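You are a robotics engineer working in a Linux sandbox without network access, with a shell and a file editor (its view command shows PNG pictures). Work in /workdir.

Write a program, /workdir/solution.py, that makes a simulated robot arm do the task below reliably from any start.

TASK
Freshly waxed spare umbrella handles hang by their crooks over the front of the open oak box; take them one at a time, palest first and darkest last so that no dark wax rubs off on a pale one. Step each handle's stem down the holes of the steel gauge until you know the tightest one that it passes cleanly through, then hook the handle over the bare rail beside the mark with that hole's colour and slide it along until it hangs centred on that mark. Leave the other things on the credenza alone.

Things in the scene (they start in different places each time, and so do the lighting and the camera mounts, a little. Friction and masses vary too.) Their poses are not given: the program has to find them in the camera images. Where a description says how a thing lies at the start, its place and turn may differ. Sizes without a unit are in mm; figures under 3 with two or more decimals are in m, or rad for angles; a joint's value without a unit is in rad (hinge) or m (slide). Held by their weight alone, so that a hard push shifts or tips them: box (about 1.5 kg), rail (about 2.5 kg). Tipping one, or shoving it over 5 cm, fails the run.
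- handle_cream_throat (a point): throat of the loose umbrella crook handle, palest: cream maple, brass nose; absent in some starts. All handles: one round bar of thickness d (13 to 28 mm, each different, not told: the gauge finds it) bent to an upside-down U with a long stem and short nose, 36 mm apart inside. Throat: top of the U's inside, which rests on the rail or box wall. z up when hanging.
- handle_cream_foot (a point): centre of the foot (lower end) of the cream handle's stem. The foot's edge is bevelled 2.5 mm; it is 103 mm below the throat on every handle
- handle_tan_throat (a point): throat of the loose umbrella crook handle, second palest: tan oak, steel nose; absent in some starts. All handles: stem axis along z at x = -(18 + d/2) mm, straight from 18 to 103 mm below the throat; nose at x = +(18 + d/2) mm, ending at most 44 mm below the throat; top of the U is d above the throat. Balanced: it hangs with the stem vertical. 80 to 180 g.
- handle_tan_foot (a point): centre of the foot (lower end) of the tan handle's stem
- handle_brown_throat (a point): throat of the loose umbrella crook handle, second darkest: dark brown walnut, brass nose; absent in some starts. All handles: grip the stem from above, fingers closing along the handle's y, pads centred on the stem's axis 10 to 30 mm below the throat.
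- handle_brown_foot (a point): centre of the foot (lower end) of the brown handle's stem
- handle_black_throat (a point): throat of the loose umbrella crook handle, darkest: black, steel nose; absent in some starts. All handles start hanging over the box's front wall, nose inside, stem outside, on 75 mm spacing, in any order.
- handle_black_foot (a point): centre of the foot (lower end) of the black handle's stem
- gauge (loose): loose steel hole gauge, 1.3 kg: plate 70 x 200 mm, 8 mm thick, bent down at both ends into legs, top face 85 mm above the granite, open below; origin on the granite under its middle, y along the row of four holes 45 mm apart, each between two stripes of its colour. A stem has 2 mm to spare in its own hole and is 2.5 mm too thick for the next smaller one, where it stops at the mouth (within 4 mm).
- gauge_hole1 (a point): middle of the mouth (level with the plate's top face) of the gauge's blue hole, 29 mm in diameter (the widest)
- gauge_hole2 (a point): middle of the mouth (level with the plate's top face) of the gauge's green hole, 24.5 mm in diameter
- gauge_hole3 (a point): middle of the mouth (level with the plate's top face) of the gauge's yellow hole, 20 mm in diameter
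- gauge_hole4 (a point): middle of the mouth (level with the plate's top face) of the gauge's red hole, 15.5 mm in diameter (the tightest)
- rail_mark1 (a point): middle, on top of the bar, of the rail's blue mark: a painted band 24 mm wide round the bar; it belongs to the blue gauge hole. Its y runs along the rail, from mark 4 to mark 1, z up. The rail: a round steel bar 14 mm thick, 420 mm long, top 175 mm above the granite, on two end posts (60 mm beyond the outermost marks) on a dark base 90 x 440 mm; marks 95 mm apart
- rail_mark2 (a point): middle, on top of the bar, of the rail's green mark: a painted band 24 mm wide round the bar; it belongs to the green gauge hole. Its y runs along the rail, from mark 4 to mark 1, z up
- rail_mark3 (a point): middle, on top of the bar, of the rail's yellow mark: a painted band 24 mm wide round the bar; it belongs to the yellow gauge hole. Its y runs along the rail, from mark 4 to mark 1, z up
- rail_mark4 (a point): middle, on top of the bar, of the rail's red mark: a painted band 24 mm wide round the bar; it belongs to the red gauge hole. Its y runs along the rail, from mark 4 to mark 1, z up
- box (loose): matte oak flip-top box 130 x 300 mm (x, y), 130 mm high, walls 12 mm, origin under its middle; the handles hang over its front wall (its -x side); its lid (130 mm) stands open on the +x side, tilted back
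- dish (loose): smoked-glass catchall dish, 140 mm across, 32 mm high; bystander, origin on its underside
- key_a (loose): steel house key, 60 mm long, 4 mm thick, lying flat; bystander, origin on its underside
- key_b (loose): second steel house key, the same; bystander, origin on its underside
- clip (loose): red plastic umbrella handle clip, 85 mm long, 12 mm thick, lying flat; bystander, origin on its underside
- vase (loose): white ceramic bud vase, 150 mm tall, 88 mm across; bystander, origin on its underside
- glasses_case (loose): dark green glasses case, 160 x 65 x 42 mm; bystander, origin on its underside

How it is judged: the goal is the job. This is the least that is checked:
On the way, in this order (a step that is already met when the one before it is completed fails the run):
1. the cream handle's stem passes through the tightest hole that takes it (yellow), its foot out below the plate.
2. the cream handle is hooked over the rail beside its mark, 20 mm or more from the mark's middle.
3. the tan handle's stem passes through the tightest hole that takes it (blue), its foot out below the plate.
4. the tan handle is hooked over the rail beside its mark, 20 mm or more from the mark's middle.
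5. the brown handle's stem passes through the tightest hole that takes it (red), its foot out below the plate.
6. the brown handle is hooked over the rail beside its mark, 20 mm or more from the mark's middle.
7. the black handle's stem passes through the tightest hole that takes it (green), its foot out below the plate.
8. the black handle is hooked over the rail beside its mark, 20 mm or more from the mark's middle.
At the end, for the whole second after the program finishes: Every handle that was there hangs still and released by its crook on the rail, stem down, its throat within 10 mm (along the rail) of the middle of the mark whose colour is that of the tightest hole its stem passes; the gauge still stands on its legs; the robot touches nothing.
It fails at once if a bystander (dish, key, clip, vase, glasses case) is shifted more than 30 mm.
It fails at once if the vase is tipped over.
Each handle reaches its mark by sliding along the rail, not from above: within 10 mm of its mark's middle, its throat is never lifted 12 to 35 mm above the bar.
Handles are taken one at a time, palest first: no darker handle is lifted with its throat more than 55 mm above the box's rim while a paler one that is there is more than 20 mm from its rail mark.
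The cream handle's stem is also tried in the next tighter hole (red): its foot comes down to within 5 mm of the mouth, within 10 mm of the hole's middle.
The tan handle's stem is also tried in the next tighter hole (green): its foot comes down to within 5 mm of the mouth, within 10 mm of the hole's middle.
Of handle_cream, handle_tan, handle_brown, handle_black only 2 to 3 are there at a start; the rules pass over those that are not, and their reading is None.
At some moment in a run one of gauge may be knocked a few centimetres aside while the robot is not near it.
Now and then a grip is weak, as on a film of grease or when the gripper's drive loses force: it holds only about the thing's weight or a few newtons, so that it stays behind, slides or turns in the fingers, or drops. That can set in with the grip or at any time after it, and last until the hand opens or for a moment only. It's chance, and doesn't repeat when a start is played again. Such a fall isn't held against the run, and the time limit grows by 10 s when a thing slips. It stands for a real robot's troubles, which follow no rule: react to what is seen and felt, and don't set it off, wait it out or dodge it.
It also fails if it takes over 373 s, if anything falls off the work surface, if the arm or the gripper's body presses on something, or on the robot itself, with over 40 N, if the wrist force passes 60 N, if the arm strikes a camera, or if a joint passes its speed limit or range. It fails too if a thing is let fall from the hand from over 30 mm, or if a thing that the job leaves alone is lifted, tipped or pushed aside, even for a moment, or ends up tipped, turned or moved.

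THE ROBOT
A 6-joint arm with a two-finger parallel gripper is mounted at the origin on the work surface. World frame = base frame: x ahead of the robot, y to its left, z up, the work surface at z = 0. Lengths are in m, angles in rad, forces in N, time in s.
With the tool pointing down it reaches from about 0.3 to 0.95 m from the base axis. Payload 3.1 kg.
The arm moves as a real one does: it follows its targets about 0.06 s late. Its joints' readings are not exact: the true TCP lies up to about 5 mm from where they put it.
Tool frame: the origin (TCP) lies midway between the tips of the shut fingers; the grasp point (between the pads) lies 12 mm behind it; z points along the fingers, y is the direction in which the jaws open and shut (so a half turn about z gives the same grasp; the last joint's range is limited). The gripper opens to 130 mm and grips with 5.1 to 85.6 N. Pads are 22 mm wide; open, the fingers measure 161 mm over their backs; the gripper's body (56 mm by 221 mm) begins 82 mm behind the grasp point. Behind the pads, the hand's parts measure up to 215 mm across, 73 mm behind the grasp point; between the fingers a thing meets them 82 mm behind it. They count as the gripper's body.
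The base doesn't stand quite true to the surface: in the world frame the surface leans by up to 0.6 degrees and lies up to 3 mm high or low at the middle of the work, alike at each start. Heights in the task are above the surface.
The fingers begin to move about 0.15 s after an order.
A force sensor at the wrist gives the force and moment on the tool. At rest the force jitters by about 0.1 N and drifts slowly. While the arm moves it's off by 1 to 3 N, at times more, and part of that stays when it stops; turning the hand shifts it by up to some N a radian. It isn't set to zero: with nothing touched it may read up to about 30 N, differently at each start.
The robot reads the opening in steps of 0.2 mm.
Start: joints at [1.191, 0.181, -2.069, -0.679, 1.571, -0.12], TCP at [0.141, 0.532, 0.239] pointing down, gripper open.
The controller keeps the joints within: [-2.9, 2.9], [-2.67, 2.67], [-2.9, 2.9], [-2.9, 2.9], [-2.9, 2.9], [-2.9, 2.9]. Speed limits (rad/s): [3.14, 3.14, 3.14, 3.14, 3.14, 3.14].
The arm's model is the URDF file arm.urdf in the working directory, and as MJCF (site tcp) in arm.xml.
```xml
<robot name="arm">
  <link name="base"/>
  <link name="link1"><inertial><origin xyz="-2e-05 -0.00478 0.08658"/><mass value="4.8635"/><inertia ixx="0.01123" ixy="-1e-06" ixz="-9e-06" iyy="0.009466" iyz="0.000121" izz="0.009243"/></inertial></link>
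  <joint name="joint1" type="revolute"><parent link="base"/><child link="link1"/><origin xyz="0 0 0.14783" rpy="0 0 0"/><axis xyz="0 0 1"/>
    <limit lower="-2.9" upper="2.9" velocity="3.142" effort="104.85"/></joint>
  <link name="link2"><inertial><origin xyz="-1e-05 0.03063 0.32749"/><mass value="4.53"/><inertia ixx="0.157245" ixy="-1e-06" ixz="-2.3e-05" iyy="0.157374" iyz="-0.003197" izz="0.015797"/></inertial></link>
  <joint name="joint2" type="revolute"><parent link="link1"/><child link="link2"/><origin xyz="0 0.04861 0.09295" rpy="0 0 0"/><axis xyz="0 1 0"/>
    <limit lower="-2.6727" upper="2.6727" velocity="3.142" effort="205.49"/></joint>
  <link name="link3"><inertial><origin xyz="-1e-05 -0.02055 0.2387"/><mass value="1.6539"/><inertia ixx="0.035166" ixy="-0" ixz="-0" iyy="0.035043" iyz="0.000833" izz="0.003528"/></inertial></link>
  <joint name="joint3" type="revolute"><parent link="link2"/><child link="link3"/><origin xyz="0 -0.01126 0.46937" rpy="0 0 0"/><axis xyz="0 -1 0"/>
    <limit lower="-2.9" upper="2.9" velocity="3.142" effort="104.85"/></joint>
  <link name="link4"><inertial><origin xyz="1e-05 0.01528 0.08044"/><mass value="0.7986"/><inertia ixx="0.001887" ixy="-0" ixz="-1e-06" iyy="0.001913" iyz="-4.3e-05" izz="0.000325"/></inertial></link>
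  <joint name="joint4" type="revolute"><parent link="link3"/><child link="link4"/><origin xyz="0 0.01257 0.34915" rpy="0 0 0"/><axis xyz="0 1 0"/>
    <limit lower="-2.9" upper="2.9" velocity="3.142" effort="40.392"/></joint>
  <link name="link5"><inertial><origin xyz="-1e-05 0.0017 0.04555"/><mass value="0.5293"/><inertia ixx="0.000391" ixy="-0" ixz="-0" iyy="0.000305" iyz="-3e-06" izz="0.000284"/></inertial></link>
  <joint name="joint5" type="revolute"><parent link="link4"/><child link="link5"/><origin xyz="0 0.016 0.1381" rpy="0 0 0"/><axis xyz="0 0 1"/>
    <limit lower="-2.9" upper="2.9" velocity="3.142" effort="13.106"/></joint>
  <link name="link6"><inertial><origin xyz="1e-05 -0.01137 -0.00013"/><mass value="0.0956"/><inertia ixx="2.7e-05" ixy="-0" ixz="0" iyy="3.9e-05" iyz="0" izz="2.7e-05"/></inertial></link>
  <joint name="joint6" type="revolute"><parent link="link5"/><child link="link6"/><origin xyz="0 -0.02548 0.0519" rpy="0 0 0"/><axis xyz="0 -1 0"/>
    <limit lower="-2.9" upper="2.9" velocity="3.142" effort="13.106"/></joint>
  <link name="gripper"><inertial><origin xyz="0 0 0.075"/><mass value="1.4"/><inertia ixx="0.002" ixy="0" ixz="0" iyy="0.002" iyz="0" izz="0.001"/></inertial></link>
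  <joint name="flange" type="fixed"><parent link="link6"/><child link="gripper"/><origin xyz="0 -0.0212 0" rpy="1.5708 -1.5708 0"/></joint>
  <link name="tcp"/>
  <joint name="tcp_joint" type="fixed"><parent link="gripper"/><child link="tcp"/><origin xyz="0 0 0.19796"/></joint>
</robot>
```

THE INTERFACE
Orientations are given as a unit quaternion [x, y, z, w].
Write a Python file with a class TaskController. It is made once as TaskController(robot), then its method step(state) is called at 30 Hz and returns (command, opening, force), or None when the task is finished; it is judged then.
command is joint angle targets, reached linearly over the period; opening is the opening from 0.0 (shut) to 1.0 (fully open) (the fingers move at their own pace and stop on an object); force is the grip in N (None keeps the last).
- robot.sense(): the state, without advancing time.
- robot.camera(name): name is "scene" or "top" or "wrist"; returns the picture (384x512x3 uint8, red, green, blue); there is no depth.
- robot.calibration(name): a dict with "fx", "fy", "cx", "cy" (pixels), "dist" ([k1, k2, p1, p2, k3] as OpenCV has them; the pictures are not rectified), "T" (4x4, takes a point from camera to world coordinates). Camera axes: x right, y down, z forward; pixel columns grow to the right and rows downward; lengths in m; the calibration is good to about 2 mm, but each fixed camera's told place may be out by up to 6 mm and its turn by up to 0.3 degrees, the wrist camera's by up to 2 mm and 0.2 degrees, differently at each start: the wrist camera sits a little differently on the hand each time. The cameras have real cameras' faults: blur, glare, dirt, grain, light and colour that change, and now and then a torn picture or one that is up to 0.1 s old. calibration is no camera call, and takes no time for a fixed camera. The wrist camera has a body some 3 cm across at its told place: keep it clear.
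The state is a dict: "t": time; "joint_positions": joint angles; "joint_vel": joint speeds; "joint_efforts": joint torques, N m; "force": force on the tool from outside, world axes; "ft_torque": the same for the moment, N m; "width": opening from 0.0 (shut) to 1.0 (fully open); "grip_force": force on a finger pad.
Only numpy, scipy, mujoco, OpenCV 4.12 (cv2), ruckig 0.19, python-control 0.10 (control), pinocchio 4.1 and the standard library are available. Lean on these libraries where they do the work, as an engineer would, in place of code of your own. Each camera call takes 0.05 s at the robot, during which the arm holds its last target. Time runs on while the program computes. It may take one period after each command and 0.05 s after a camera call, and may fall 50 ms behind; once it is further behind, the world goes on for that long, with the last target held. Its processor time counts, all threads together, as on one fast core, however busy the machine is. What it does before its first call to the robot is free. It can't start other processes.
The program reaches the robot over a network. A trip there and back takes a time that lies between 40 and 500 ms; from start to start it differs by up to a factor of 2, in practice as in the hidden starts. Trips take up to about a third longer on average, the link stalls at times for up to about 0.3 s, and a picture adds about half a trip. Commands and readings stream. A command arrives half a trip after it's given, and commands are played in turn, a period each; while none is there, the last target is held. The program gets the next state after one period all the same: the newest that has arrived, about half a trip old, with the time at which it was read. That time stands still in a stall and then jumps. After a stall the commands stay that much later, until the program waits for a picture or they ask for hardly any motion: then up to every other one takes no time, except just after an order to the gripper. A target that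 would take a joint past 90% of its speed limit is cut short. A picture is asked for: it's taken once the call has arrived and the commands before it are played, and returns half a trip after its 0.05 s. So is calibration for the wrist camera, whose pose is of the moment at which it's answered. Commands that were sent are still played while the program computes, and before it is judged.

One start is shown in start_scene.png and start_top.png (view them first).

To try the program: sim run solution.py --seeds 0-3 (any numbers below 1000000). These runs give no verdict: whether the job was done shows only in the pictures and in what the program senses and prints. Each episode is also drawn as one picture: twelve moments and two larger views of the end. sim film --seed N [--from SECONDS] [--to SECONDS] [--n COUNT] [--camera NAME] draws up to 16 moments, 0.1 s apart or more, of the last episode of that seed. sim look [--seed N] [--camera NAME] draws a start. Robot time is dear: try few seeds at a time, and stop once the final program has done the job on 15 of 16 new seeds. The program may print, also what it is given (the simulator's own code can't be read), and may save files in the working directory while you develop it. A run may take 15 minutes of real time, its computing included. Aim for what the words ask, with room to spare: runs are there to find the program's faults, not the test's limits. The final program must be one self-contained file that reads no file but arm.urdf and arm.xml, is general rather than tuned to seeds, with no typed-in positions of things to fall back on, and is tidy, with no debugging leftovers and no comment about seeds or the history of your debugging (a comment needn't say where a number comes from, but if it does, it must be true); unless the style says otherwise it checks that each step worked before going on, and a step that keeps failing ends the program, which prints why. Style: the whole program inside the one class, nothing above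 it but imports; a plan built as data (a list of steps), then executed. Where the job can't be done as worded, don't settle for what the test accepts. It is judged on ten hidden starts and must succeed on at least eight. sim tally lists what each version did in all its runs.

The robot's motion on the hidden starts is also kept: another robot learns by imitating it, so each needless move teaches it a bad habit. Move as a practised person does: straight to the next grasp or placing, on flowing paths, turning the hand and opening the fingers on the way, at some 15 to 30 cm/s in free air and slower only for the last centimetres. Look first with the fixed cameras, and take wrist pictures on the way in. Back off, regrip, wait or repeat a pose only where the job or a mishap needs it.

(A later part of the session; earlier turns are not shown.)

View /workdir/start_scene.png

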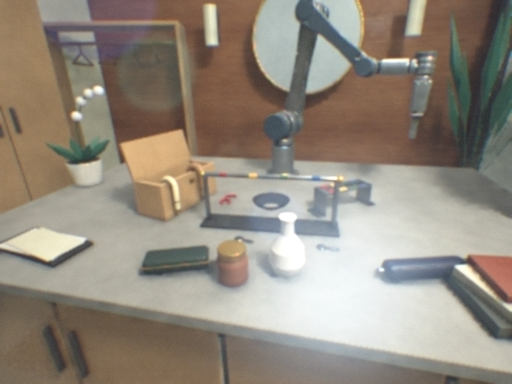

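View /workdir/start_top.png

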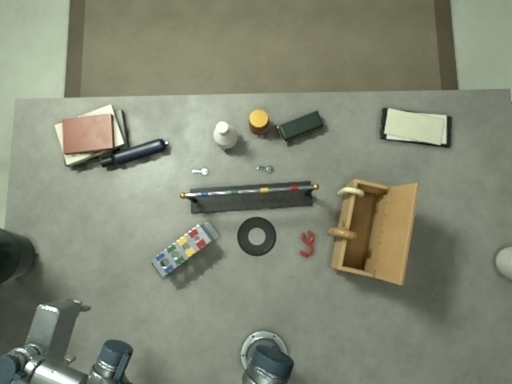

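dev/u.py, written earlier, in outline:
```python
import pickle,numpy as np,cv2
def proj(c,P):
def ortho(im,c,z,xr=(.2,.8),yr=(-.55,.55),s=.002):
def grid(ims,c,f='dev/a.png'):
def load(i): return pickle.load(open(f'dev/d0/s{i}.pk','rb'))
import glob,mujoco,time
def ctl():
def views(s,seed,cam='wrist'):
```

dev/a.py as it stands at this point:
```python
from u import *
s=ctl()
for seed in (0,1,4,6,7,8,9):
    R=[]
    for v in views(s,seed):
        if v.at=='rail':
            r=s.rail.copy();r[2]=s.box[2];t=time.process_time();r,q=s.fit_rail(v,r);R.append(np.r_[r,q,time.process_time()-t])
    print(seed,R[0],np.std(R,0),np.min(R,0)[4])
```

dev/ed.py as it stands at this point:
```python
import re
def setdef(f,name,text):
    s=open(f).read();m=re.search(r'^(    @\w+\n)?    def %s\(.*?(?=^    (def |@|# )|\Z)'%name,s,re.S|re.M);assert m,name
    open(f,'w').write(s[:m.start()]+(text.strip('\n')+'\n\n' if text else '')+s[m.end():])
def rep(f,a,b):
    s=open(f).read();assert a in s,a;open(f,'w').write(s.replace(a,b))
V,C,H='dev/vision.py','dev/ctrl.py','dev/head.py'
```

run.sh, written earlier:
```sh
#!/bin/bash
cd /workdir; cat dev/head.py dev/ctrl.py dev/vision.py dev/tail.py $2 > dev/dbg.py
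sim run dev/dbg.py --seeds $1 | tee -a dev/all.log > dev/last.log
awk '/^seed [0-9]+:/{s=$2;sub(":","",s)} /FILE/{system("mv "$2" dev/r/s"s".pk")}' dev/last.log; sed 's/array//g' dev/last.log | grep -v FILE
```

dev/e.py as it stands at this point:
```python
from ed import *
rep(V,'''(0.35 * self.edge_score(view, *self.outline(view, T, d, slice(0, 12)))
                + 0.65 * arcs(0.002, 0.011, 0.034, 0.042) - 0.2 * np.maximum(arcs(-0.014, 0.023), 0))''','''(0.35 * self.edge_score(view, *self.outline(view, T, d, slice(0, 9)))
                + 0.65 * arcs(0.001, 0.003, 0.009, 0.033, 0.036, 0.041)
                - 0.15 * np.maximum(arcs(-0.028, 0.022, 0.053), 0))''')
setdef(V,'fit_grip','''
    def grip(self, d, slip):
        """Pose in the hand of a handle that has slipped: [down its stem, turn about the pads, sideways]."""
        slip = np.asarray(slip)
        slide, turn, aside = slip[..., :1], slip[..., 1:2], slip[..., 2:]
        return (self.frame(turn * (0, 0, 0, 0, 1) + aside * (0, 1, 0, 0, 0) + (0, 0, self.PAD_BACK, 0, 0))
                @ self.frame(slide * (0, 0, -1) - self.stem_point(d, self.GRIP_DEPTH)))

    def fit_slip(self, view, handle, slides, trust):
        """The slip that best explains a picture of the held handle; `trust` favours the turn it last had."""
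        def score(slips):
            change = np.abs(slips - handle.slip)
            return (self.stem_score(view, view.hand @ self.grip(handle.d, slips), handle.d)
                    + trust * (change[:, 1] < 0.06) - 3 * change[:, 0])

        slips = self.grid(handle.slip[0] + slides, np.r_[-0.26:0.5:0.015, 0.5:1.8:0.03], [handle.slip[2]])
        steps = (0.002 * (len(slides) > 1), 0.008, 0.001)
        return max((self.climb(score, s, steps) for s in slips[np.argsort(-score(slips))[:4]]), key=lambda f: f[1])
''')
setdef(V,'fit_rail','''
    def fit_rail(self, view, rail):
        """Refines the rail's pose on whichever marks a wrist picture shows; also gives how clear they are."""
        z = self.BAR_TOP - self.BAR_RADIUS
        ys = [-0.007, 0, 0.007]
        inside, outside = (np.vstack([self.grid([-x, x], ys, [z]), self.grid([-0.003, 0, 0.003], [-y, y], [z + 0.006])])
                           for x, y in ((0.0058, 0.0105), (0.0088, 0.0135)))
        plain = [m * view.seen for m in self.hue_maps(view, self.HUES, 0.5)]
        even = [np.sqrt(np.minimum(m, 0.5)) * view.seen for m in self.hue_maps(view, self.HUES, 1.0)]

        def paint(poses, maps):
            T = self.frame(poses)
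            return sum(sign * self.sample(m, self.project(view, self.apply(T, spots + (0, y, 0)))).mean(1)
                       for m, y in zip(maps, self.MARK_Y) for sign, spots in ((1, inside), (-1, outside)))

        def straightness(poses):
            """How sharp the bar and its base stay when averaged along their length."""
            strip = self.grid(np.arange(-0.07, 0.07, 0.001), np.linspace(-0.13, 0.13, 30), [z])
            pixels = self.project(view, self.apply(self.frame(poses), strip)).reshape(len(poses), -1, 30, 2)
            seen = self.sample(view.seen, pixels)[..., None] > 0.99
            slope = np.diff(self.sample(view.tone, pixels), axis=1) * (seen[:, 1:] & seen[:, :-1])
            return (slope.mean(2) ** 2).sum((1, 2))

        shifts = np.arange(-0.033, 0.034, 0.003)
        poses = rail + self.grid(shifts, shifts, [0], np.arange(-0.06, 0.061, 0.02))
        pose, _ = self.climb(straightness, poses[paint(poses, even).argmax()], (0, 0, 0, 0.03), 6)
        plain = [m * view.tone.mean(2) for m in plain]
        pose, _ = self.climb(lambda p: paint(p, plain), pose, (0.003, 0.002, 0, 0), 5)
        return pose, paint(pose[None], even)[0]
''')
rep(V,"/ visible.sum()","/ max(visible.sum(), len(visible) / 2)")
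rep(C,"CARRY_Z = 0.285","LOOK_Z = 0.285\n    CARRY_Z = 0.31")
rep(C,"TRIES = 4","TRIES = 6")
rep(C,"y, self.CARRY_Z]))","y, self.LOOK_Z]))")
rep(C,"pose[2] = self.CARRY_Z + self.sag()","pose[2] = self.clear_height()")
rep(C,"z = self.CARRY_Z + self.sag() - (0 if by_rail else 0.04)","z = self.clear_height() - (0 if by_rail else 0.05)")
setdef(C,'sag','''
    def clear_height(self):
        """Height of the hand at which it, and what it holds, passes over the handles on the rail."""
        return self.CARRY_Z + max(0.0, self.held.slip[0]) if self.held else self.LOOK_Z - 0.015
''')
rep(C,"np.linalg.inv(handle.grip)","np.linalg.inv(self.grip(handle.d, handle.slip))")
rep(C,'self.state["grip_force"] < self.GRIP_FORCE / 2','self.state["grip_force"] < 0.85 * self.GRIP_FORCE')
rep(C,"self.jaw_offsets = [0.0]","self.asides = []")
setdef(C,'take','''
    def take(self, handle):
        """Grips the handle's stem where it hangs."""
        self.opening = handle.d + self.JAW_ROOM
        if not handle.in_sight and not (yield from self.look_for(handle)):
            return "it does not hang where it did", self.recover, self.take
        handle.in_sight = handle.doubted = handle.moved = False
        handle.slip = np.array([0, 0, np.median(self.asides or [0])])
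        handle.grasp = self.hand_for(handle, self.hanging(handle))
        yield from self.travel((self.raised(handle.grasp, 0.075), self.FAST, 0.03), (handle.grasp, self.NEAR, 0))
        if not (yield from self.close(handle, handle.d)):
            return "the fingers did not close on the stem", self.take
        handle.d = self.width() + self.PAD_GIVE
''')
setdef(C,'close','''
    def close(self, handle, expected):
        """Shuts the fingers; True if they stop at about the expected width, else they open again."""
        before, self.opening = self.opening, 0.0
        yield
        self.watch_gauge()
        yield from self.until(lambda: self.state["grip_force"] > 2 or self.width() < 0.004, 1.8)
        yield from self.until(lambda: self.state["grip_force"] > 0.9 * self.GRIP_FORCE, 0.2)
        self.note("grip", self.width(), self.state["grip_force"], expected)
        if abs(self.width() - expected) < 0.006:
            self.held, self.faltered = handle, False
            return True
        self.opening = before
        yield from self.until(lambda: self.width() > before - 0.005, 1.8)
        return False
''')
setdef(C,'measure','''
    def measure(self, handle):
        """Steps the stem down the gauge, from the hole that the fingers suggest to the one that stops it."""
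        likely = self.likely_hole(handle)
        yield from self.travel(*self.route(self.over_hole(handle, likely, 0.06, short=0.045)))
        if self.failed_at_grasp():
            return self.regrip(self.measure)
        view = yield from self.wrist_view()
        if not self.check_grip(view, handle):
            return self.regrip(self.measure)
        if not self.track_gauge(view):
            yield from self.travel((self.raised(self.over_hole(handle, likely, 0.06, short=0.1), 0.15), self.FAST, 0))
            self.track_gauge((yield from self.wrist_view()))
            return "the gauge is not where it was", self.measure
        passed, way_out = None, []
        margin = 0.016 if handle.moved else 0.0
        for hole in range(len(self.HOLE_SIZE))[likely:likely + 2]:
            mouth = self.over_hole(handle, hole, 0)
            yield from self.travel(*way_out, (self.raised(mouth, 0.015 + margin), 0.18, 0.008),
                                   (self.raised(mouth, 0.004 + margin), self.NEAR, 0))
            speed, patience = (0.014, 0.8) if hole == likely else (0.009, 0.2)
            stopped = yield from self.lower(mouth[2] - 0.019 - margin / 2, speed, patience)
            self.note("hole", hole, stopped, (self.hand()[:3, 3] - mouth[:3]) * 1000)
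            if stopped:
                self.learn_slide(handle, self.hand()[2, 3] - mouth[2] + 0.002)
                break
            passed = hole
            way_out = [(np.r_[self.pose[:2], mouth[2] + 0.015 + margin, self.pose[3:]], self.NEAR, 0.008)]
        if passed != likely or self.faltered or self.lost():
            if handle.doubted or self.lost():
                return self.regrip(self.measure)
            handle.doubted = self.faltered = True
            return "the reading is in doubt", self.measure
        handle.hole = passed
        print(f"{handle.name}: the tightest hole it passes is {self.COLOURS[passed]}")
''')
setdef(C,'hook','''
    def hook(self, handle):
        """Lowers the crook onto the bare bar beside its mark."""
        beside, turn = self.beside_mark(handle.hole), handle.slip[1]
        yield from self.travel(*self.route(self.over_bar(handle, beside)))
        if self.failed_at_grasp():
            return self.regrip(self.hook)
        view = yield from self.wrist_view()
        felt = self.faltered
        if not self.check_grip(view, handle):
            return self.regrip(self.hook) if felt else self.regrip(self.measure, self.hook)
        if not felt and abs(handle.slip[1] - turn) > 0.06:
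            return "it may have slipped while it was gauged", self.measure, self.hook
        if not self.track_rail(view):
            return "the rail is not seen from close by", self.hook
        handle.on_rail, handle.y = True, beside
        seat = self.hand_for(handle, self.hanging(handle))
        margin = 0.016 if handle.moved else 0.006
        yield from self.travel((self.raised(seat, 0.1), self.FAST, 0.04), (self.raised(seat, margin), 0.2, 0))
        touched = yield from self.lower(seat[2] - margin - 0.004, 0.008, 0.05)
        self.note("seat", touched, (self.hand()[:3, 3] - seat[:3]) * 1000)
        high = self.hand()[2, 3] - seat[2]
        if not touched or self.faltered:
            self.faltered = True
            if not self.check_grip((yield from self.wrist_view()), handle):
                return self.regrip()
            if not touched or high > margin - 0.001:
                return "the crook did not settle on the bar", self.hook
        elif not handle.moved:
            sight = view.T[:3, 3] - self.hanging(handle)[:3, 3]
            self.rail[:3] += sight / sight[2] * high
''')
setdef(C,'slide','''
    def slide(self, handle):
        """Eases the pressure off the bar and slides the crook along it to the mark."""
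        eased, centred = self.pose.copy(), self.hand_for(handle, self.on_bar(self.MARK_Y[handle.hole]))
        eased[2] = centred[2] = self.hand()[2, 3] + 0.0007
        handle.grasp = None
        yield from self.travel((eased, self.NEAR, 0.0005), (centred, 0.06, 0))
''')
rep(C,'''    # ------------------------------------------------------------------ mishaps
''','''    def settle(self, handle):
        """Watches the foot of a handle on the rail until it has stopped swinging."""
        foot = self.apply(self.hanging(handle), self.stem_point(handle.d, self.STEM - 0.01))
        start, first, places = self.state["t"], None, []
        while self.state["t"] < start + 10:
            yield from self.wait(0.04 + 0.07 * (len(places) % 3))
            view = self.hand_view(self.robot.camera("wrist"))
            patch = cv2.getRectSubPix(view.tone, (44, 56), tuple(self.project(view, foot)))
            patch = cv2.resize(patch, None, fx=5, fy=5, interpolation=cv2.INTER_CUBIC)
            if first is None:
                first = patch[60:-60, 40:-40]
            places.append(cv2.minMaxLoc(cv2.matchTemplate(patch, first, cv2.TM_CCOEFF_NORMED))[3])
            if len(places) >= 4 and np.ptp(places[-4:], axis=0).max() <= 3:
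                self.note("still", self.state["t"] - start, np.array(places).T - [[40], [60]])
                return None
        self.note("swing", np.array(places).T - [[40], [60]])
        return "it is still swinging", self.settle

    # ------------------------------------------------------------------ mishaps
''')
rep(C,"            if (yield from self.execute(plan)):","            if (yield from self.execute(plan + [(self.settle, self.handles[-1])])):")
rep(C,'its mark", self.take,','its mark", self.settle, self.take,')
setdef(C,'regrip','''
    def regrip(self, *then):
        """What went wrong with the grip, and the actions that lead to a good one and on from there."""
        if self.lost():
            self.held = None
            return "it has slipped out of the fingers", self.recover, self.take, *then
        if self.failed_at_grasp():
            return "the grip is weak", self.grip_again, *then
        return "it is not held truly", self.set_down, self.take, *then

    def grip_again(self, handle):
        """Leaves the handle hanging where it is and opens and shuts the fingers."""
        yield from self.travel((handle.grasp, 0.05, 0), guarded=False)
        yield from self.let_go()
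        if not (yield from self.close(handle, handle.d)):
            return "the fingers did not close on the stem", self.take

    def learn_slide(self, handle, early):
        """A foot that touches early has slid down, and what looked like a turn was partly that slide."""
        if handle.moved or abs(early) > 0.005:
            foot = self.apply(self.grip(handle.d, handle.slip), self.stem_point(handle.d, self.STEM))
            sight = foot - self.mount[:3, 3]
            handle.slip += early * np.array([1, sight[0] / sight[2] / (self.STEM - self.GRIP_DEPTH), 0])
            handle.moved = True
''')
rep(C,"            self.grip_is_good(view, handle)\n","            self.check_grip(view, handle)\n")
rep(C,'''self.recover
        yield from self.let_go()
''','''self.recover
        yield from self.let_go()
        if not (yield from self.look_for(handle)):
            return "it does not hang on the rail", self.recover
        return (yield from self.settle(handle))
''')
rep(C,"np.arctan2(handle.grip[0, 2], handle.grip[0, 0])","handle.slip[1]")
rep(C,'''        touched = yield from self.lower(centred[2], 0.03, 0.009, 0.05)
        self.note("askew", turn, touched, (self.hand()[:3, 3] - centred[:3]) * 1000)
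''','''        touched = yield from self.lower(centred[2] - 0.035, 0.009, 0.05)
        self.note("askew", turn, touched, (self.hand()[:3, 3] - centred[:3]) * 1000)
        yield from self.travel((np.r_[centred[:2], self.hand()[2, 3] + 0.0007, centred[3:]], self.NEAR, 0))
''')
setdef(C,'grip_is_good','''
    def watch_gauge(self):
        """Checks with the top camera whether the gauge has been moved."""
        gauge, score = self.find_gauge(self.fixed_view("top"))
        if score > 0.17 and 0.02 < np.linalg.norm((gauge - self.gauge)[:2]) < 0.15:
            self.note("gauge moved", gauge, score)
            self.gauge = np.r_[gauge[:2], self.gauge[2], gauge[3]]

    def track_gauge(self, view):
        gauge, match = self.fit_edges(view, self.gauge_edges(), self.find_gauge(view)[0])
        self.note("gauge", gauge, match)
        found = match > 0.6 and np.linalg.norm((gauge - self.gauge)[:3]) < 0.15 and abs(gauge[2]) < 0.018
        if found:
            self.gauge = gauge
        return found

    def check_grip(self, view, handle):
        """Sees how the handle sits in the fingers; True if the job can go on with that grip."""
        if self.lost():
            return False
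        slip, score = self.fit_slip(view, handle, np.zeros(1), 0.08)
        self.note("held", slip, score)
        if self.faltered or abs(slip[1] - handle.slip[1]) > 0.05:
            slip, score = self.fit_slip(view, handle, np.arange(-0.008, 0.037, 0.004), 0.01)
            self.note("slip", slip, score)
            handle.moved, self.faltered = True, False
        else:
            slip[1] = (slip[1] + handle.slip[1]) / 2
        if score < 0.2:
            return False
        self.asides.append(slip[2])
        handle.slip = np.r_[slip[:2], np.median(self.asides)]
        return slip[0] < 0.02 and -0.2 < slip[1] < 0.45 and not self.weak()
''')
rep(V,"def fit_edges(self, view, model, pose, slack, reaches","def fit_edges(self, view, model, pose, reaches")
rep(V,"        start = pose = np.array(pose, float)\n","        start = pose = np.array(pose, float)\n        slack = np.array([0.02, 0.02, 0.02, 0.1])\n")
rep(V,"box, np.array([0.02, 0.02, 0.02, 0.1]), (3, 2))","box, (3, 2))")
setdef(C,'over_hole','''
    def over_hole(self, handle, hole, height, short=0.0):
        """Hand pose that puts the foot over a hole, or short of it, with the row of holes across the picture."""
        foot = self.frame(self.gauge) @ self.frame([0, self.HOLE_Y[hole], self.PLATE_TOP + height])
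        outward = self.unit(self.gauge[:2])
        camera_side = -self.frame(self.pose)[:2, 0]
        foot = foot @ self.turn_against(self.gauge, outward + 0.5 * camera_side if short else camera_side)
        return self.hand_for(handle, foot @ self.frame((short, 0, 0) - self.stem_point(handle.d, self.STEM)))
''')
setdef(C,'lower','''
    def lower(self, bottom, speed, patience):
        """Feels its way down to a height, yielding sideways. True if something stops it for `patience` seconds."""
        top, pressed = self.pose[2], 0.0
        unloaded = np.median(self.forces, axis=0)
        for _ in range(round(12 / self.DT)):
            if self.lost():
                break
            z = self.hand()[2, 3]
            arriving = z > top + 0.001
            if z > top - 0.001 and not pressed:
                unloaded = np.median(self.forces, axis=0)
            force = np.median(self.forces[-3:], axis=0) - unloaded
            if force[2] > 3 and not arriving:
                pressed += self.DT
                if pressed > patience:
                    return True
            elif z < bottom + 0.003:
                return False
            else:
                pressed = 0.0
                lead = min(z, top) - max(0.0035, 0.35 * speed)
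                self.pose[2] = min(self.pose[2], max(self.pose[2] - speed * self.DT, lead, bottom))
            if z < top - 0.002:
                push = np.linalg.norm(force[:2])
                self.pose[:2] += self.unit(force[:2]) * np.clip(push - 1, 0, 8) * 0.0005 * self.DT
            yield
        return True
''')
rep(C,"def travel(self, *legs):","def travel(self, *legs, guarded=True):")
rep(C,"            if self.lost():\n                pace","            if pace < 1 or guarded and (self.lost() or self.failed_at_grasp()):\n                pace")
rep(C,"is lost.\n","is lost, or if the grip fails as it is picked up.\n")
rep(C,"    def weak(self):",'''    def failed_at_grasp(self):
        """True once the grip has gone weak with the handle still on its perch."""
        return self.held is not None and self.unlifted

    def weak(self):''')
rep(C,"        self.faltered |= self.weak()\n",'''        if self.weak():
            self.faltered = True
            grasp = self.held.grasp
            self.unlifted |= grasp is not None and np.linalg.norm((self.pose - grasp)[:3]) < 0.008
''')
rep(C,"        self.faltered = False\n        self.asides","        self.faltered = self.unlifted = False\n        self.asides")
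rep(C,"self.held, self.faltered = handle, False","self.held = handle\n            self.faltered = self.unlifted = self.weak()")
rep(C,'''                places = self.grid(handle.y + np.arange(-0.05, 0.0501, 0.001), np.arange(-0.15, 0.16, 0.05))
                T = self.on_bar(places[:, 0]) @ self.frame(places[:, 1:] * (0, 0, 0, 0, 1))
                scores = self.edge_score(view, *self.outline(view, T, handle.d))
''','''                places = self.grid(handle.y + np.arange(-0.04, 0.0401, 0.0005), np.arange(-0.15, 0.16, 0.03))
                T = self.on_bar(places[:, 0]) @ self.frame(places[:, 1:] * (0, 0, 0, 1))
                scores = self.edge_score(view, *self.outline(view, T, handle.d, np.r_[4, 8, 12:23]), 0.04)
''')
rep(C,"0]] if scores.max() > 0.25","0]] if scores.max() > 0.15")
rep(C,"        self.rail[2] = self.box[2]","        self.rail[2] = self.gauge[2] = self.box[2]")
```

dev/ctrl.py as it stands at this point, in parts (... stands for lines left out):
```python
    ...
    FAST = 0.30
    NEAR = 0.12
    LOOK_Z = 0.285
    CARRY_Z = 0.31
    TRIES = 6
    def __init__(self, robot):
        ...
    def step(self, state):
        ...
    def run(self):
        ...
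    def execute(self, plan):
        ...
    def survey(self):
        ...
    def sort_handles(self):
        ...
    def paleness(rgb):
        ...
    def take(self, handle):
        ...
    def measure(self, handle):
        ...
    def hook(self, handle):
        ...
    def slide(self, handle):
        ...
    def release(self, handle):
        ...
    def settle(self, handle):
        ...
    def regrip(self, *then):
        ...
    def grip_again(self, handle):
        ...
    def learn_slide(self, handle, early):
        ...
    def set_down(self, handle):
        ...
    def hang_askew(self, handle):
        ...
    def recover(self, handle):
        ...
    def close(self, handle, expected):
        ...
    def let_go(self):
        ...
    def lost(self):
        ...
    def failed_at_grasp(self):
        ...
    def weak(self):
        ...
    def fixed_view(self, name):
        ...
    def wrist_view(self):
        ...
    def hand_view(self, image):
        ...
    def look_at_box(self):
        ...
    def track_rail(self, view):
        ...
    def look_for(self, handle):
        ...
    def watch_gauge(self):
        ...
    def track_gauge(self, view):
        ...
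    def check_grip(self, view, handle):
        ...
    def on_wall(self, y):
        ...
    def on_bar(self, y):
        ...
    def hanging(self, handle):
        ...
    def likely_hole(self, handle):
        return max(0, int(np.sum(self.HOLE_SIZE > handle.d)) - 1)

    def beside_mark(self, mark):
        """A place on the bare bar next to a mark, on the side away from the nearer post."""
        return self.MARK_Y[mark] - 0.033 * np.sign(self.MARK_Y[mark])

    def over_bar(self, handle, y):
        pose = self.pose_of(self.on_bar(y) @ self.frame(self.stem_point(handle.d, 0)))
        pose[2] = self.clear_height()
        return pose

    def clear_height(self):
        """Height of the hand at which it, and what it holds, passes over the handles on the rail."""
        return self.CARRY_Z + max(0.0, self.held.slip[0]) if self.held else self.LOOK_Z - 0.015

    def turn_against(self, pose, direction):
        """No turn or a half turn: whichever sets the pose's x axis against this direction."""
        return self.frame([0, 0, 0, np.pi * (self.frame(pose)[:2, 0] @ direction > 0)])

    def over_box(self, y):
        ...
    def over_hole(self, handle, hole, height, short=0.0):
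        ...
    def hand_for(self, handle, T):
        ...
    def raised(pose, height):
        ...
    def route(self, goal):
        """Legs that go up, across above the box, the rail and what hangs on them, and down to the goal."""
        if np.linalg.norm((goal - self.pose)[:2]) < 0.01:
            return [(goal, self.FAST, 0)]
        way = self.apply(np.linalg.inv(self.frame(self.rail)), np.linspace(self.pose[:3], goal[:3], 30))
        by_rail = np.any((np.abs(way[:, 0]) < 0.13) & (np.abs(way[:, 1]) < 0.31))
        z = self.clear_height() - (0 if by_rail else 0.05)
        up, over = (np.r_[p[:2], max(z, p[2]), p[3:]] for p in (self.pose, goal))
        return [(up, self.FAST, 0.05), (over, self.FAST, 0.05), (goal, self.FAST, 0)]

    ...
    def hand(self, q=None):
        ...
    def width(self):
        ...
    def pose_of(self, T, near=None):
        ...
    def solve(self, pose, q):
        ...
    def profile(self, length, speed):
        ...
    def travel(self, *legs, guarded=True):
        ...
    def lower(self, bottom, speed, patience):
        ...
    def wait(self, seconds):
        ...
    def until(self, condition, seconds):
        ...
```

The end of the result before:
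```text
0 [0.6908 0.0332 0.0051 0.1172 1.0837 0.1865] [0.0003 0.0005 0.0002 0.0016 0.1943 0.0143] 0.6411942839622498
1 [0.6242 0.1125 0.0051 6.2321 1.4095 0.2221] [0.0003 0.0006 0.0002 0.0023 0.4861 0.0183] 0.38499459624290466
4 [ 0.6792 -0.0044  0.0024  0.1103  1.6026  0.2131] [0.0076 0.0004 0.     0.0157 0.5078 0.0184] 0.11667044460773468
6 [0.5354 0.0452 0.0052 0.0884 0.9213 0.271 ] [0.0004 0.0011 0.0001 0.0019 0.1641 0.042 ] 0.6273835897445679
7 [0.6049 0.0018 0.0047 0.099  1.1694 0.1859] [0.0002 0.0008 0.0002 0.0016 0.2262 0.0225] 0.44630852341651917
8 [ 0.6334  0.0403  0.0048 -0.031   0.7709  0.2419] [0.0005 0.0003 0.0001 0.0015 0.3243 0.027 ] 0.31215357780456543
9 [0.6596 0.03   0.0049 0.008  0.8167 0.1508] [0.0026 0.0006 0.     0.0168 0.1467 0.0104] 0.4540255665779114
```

```bash
cd /workdir; cat > dev/a.py <<'E'
from u import *
s=ctl();B=[]
for seed in (4,9):
    for v in views(s,seed):
        if v.at=='rail':
            r=s.rail.copy();r[2]=s.box[2];r,q=s.fit_rail(v,r);print(seed,round(v.t,1),r,q.round(2));v.im=(v.im*(.6+.4*v.seen[...,None])).astype('u1')
            B.append(zoom(v,1,0,100,512,300,s,s.apply(s.frame(r),s.grid([-.007,.007],s.MARK_Y,[.168]))))
grid(B,3)
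E
OMP_NUM_THREADS=1 python dev/a.py
```

View /workdir/dev/a.png

```text
4 18.9 [ 0.6792 -0.0044  0.0024  0.1103] 1.6
4 23.5 [ 0.6788 -0.0053  0.0024  0.1115] 1.47
4 33.8 [ 0.6792 -0.0053  0.0024  0.1106] 0.4
4 39.8 [ 0.6784 -0.0051  0.0024  0.1085] 0.53
4 46.8 [ 0.6738 -0.0053  0.0024  0.1409] 0.29
4 51.8 [ 0.655  -0.0054  0.0024  0.1422] 0.12
4 58.8 [ 0.6748 -0.0044  0.0024  0.1412] 0.54
4 63.2 [ 0.6733 -0.0051  0.0024  0.1424] 0.63
9 12.3 [0.6596 0.03   0.0049 0.008 ] 0.82
9 16.8 [0.6595 0.029  0.0049 0.0084] 0.79
9 23.7 [0.66   0.0298 0.0049 0.01  ] 0.57
9 28.9 [0.6596 0.0293 0.0049 0.0094] 0.85
9 35.6 [0.6543 0.031  0.0049 0.0432] 0.45
9 41.2 [0.6541 0.0296 0.0049 0.0458] 0.79
```

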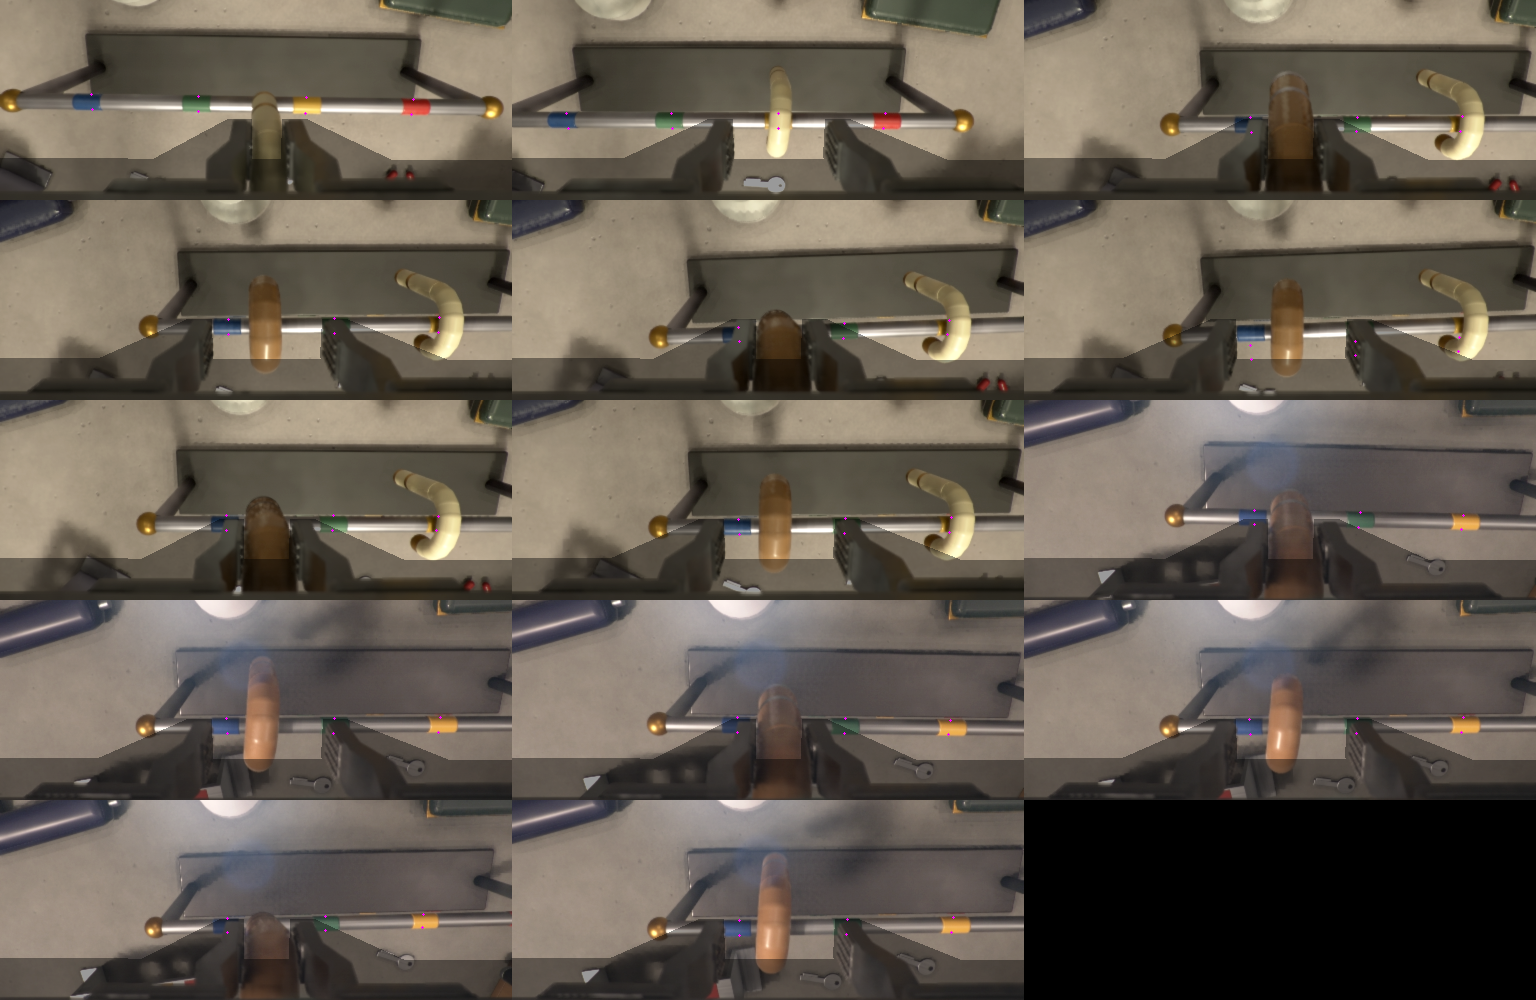

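```bash
cd /workdir; cat > dev/e.py <<'E'
from ed import *
rep(V,'''        poses = rail + self.grid(shifts, shifts, [0], np.arange(-0.06, 0.061, 0.02))
        pose, _ = self.climb(straightness, poses[paint(poses, even).argmax()], (0, 0, 0, 0.03), 6)
''','''        poses = rail + self.grid([0], [0], [0], np.arange(-0.1, 0.101, 0.01))
        pose, _ = self.climb(straightness, poses[straightness(poses).argmax()], (0, 0, 0, 0.004))
        poses = pose + self.grid(shifts, shifts, [0], [0])
        pose = poses[paint(poses, even).argmax()]
''')
setdef(C,'over_bar','''
    def over_bar(self, handle, y):
        """Hand pose above the rail, far enough short of it that neither fingers nor stem hide the bar."""
        short = 0.055 if self.held else 0.02
        pose = self.pose_of(self.on_bar(y) @ self.frame(self.stem_point(handle.d, 0) + (short, 0, 0)))
        pose[2] = self.clear_height()
        return pose
''')
rep(C,"        yield from self.travel((self.raised(seat, 0.1), self.FAST, 0.04), (self.raised(seat, margin), 0.2, 0))","        over = np.r_[seat[:2], self.pose[2] - 0.015, seat[3:]]\n        yield from self.travel((over, self.FAST, 0.03), (self.raised(seat, margin), 0.2, 0))")
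rep(C,"np.linalg.norm((goal - self.pose)[:2]) < 0.01:","np.linalg.norm((goal - self.pose)[:2]) < 0.005:")
rep(C,'''        yield from self.travel(*self.route(self.over_hole(handle, likely, 0.06, short=0.045)))
''','''        lookout = self.over_hole(handle, likely, 0.06, short=0.045)
        yield from self.travel(*self.route(lookout))
''')
E
python dev/e.py; mkdir -p dev/r1; cp dev/r/s*.pk dev/r1; time dev/run.sh 4,8,9,11
```

```text
seed 4: ran (79.48 s, 1.57 s of it while the program computed)
  peaks (forces smoothed over 0.04 s; joint_speed as a share of its limit): {'wrist_N': 14.36, 'joint_speed': 0.37}
  printed:
      0.1 [0.63, 0.36, 0.38]
      4.7 box [ 0.4176 -0.3393  0.0027  3.6895] 0.8365
      4.7 [([-0.115 ,  0.021 ,  0.6449, 50.    , 52.    , 50.    ]), ([  0.118,   0.018,   0.636, 217.   , 240.   , 227.   ]), ([  0.04  ,   0.0255,   0.5664, 184.    , 154.    , 115.    ])]
      6.8 grip 0.017 70.0008 0.018
    7.3 s, measure (handle 1): the grip is weak
      8.9 grip 0.0168 69.9928 0.018
      12.9 held [0.    0.099 0.   ] 0.5108
      12.9 slip [-0.0025  0.11    0.    ] 0.515
      12.9 gauge [0.3857 0.3509 0.006  4.321 ] 0.9808
      17.3 hole 2 False [  0.0081  -0.0528 -24.5153]
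      21.6 hole 3 True [ 0.4546  0.9849 -3.1911]
    handle 1: the tightest hole it passes is yellow
      24.6 held [-0.0037  0.113   0.    ] 0.7712
      24.6 rail [ 0.6797 -0.0044  0.0027  0.1097] 1.4327
      28.2 seat True [ 0.511  -0.1504  1.9294]
      30.7 rail [ 0.6792 -0.005   0.0027  0.1077] 1.5682
      30.7 on bar [-0.048  0.   ] 0.4864
      30.7 hung -0.0005
      32.8 box [ 0.4174 -0.3391  0.0024  3.6898] 0.9182
      32.8 [([-0.115 ,  0.021 ,  0.6946, 53.    , 55.    , 53.    ]), ([  0.039 ,   0.0255,   0.6299, 191.    , 161.    , 121.    ])]
      34.7 grip 0.0261 70.0784 0.0255
      38.4 held [0.   0.01 0.  ] 0.6635
      38.4 gauge [0.3856 0.3503 0.0057 4.3211] 0.9519
      41.1 hole 0 False [ -0.0206   0.031  -16.4637]
      43.5 hole 1 True [ 0.3257  0.8161 -3.5725]
    handle 2: the tightest hole it passes is blue
      46.0 held [0.     0.01   0.0005] 0.6753
      46.0 rail [ 0.679  -0.0045  0.0027  0.1077] 0.8347
      48.4 seat True [0.5388 0.2339 0.9953]
      50.9 rail [ 0.6791 -0.0051  0.0036  0.1097] 0.5276
      50.9 on bar [0.145 0.   ] 0.5216
      50.9 hung 0.0025
      53.3 box [ 0.4175 -0.339   0.0029  3.6922] 0.9545
      53.3 [([-0.114 ,  0.021 ,  0.5999, 51.    , 52.    , 51.    ])]
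      55.3 grip 0.0215 70.0845 0.021
      58.6 held [0.    0.237 0.   ] 0.6585
      58.6 slip [0.004  0.207  0.0003] 0.6588
      58.6 gauge [0.3857 0.3506 0.0061 4.3204] 0.9519
      63.0 hole 1 False [ -0.4224  -0.7246 -24.2558]
      67.5 hole 2 True [ 1.3976  0.9215 -4.0153]
    handle 3: the tightest hole it passes is green
      70.4 held [0.002 0.205 0.   ] 0.7709
      70.4 rail [ 0.6797 -0.0041  0.0036  0.1097] 1.2348
      74.0 seat True [ 0.4609 -0.0979  0.318 ]
      77.0 rail [ 0.6795 -0.0061  0.0036  0.1087] 1.1301
      77.0 on bar [0.043 0.   ] 0.6406
      77.0 hung -0.0045
      77.9 still 0.9667 [[ 0  1  1  1]
     [ 0 -1  0  0]]
    Done: every handle hangs on its mark.
seed 8: ran (52.92 s, 1.31 s of it while the program computed)
  peaks (forces smoothed over 0.04 s; joint_speed as a share of its limit): {'wrist_N': 21.38, 'joint_speed': 0.64}
  printed:
      0.1 [0.61, 0.31, 0.35]
      4.3 box [ 0.4422 -0.2623  0.0048  4.5388] 0.9
      4.3 [([  0.034 ,   0.018 ,   0.7813, 201.    , 236.    , 220.    ]), ([ -0.038 ,   0.027 ,   0.5175, 170.    , 142.    , 109.    ])]
      6.3 grip 0.017 70.0019 0.018
      9.7 held [0.    0.012 0.   ] 0.5455
      9.7 gauge [0.4193 0.3093 0.0075 2.9678] 0.9519
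      12.5 hole 2 False [  0.0585  -0.0648 -16.3167]
      14.8 hole 3 True [ 1.7011 -0.4296 -3.0274]
    handle 1: the tightest hole it passes is yellow
      17.6 held [ 0.      0.011  -0.0008] 0.6422
      17.6 rail [ 0.6336  0.0398  0.0048 -0.0318] 1.3951
      20.0 seat True [0.5262 0.0792 0.4144]
      22.5 rail [ 0.6339  0.039   0.0052 -0.0338] 1.3371
      22.5 on bar [-0.0495 -0.03  ] 0.6741
      22.5 hung -0.002
      24.4 box [ 0.442  -0.2617  0.0049  4.539 ] 0.9455
      24.4 [([ -0.038 ,   0.027 ,   0.6249, 166.    , 137.    , 104.    ])]
      26.4 grip 0.0261 69.9499 0.027
      29.3 held [ 0.      0.004  -0.0006] 0.615
      29.3 gauge [0.42   0.3091 0.0082 2.9691] 0.9904
      31.8 hole 0 True [ 1.6142  1.9596 -1.5865]
    31.8 s, measure (handle 2): the reading is in doubt
      33.1 held [ 0.      0.008  -0.0006] 0.6271
      33.1 slip [ 0.001   0.006  -0.0006] 0.5589
      33.1 gauge [0.4437 0.3445 0.0089 2.9649] 0.9712
      37.6 hole 0 False [ -0.1294   0.2733 -24.3714]
      42.3 hole 1 True [ 0.9151  0.7411 -5.2178]
    handle 2: the tightest hole it passes is blue
      44.6 held [-0.0022  0.01   -0.0009] 0.652
      44.6 rail [ 0.633   0.0401  0.0052 -0.0328] 0.9426
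      47.8 seat True [0.5477 0.2072 3.1001]
      50.4 rail [ 0.6328  0.0389  0.0052 -0.0318] 0.6331
      50.4 on bar [ 0.147 -0.06 ] 0.5472
      50.4 hung 0.0045
      51.4 still 0.9916 [[ 0  2  2  2]
     [ 0  0  0 -1]]
    Done: every handle hangs on its mark.
seed 9: ran (63.27 s, 1.48 s of it while the program computed)
  peaks (forces smoothed over 0.04 s; joint_speed as a share of its limit): {'wrist_N': 12.26, 'joint_speed': 0.6}
  printed:
      0.1 [0.63, 0.22, 0.4]
      4.6 box [ 0.5479 -0.3207  0.0045  4.4291] 0.8302
      4.6 [([-0.039 ,  0.021 ,  0.6568, 29.    , 29.    , 33.    ]), ([ -0.108 ,   0.027 ,   0.4842, 125.    ,  94.    ,  70.    ]), ([ 0.04  ,  0.0135,  0.475 , 63.    , 44.    , 54.    ])]
      6.7 grip 0.0261 69.8951 0.027
      10.1 held [ 0.    -0.035  0.001] 0.5762
      10.1 gauge [0.499  0.2799 0.0074 0.1888] 0.9712
      12.6 hole 0 False [  0.0079  -0.0039 -16.2242]
      14.7 hole 1 True [ 0.8922  1.494  -1.1399]
    handle 1: the tightest hole it passes is blue
      16.8 held [ 0.    -0.025  0.   ] 0.6097
      16.8 rail [0.6599 0.03   0.0045 0.0084] 1.164
      19.0 seat True [ 0.9323 -0.0118  2.7868]
      21.6 rail [0.6598 0.0303 0.0073 0.0084] 0.7999
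      21.6 on bar [ 0.1475 -0.06  ] 0.4992
      21.6 hung 0.005
      24.0 box [ 0.5481 -0.321   0.0047  4.4275] 0.8761
      24.0 [([-0.039 ,  0.021 ,  0.6972, 31.    , 32.    , 36.    ]), ([ 0.04  ,  0.0135,  0.5678, 62.    , 38.    , 36.    ])]
      26.0 grip 0.0123 69.9995 0.0135
      29.5 held [ 0.     -0.022   0.0008] 0.7052
      29.5 gauge [0.4992 0.2792 0.0082 0.1902] 0.9519
      32.1 hole 3 False [  0.0143  -0.0208 -16.1056]
    handle 2: the tightest hole it passes is red
      34.6 held [ 0.    -0.019  0.001] 0.7034
      34.6 rail [0.6611 0.0297 0.0073 0.0154] 1.2986
      37.5 seat True [ 0.6153  0.0232 -1.9632]
      40.1 rail [0.6601 0.0293 0.0053 0.0134] 0.9817
      40.1 on bar [-0.1435  0.    ] 0.5249
      40.1 hung -0.001
      41.9 box [ 0.5476 -0.3212  0.0052  4.4282] 0.9279
      41.9 [([-0.039 ,  0.021 ,  0.7033, 27.    , 27.    , 31.    ])]
      43.8 grip 0.0215 70.0813 0.021
      47.5 held [ 0.     -0.015   0.0009] 0.6797
      47.5 gauge [0.4986 0.2796 0.0077 0.1873] 0.9423
      50.1 hole 1 False [  0.0172  -0.0194 -16.111 ]
      52.6 hole 2 True [ 1.0921  0.2323 -2.9988]
    handle 3: the tightest hole it passes is green
      54.8 held [ 0.     -0.014   0.0019] 0.6996
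      54.8 rail [0.6606 0.0298 0.0053 0.0114] 1.1468
      57.1 seat True [0.6164 0.1087 1.3156]
      59.9 rail [0.6601 0.0295 0.0067 0.0104] 0.8203
      59.9 on bar [0.049 0.   ] 0.5985
      59.9 hung 0.0015
      61.7 still 1.825 [[ 0  0  1  1  1  1]
     [ 0  1 -1 -3 -2 -2]]
    Done: every handle hangs on its mark.
seed 11: ran (42.79 s, 1.06 s of it while the program computed)
  peaks (forces smoothed over 0.04 s; joint_speed as a share of its limit): {'wrist_N': 17.59, 'joint_speed': 0.52}
  printed:
      0.1 [0.58, 0.37, 0.36]
      4.5 box [ 0.4464 -0.2557  0.0036  3.9899] 0.9143
      4.5 [([ 0.035 ,  0.021 ,  0.5868, 70.    , 68.    , 74.    ]), ([ -0.109 ,   0.0135,   0.5655, 105.    ,  68.    ,  59.    ])]
      6.7 grip 0.0123 69.9963 0.0135
      9.7 held [ 0.    -0.016  0.001] 0.6729
      9.7 gauge [0.459  0.197  0.0046 1.8768] 0.9423
      12.4 hole 3 False [ -0.0348   0.056  -16.239 ]
    handle 1: the tightest hole it passes is red
      15.3 held [ 0.     -0.014   0.0013] 0.4662
      15.3 rail [ 0.6508 -0.0711  0.0036  0.0685] 1.4124
      17.8 seat True [ 0.8095 -0.1929  0.7555]
      20.4 rail [ 0.6509 -0.0714  0.0043  0.0665] 1.2078
      20.4 on bar [-0.144 -0.03 ] 0.4282
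      20.4 hung -0.0015
      22.0 box [ 0.4463 -0.2561  0.0035  3.9873] 0.9545
      22.0 [([ 0.035 ,  0.021 ,  0.6167, 72.    , 70.    , 78.    ])]
      24.0 grip 0.0215 70.8841 0.021
      26.9 held [0.     0.001  0.0014] 0.7114
      26.9 gauge [0.4593 0.1967 0.0061 1.8776] 0.9423
      29.6 hole 1 False [  0.018   -0.0222 -16.2251]
      32.0 hole 2 True [ 0.725   0.1342 -3.9445]
    handle 2: the tightest hole it passes is green
      34.7 held [0.     0.005  0.0013] 0.7444
      34.7 rail [ 0.6505 -0.0711  0.0043  0.0675] 1.4137
      37.2 seat True [ 0.4749  0.1833 -0.2187]
      39.9 rail [ 0.6499 -0.0709  0.0041  0.0645] 1.1726
      39.9 on bar [ 0.0515 -0.03  ] 0.6505
      39.9 hung 0.004
      41.1 still 1.2334 [[ 0  0 -1 -1]
     [ 0  2  1  1]]
    Done: every handle hangs on its mark.
seed 4 drawn, picture: /workdir/pics/film_29_4.png
seed 8 drawn, picture: /workdir/pics/film_29_8.png
seed 9 drawn, picture: /workdir/pics/film_29_9.png
seed 11 drawn, picture: /workdir/pics/film_29_11.png
4 run

real	4m18.947s
user	0m0.093s
sys	0m0.064s
```

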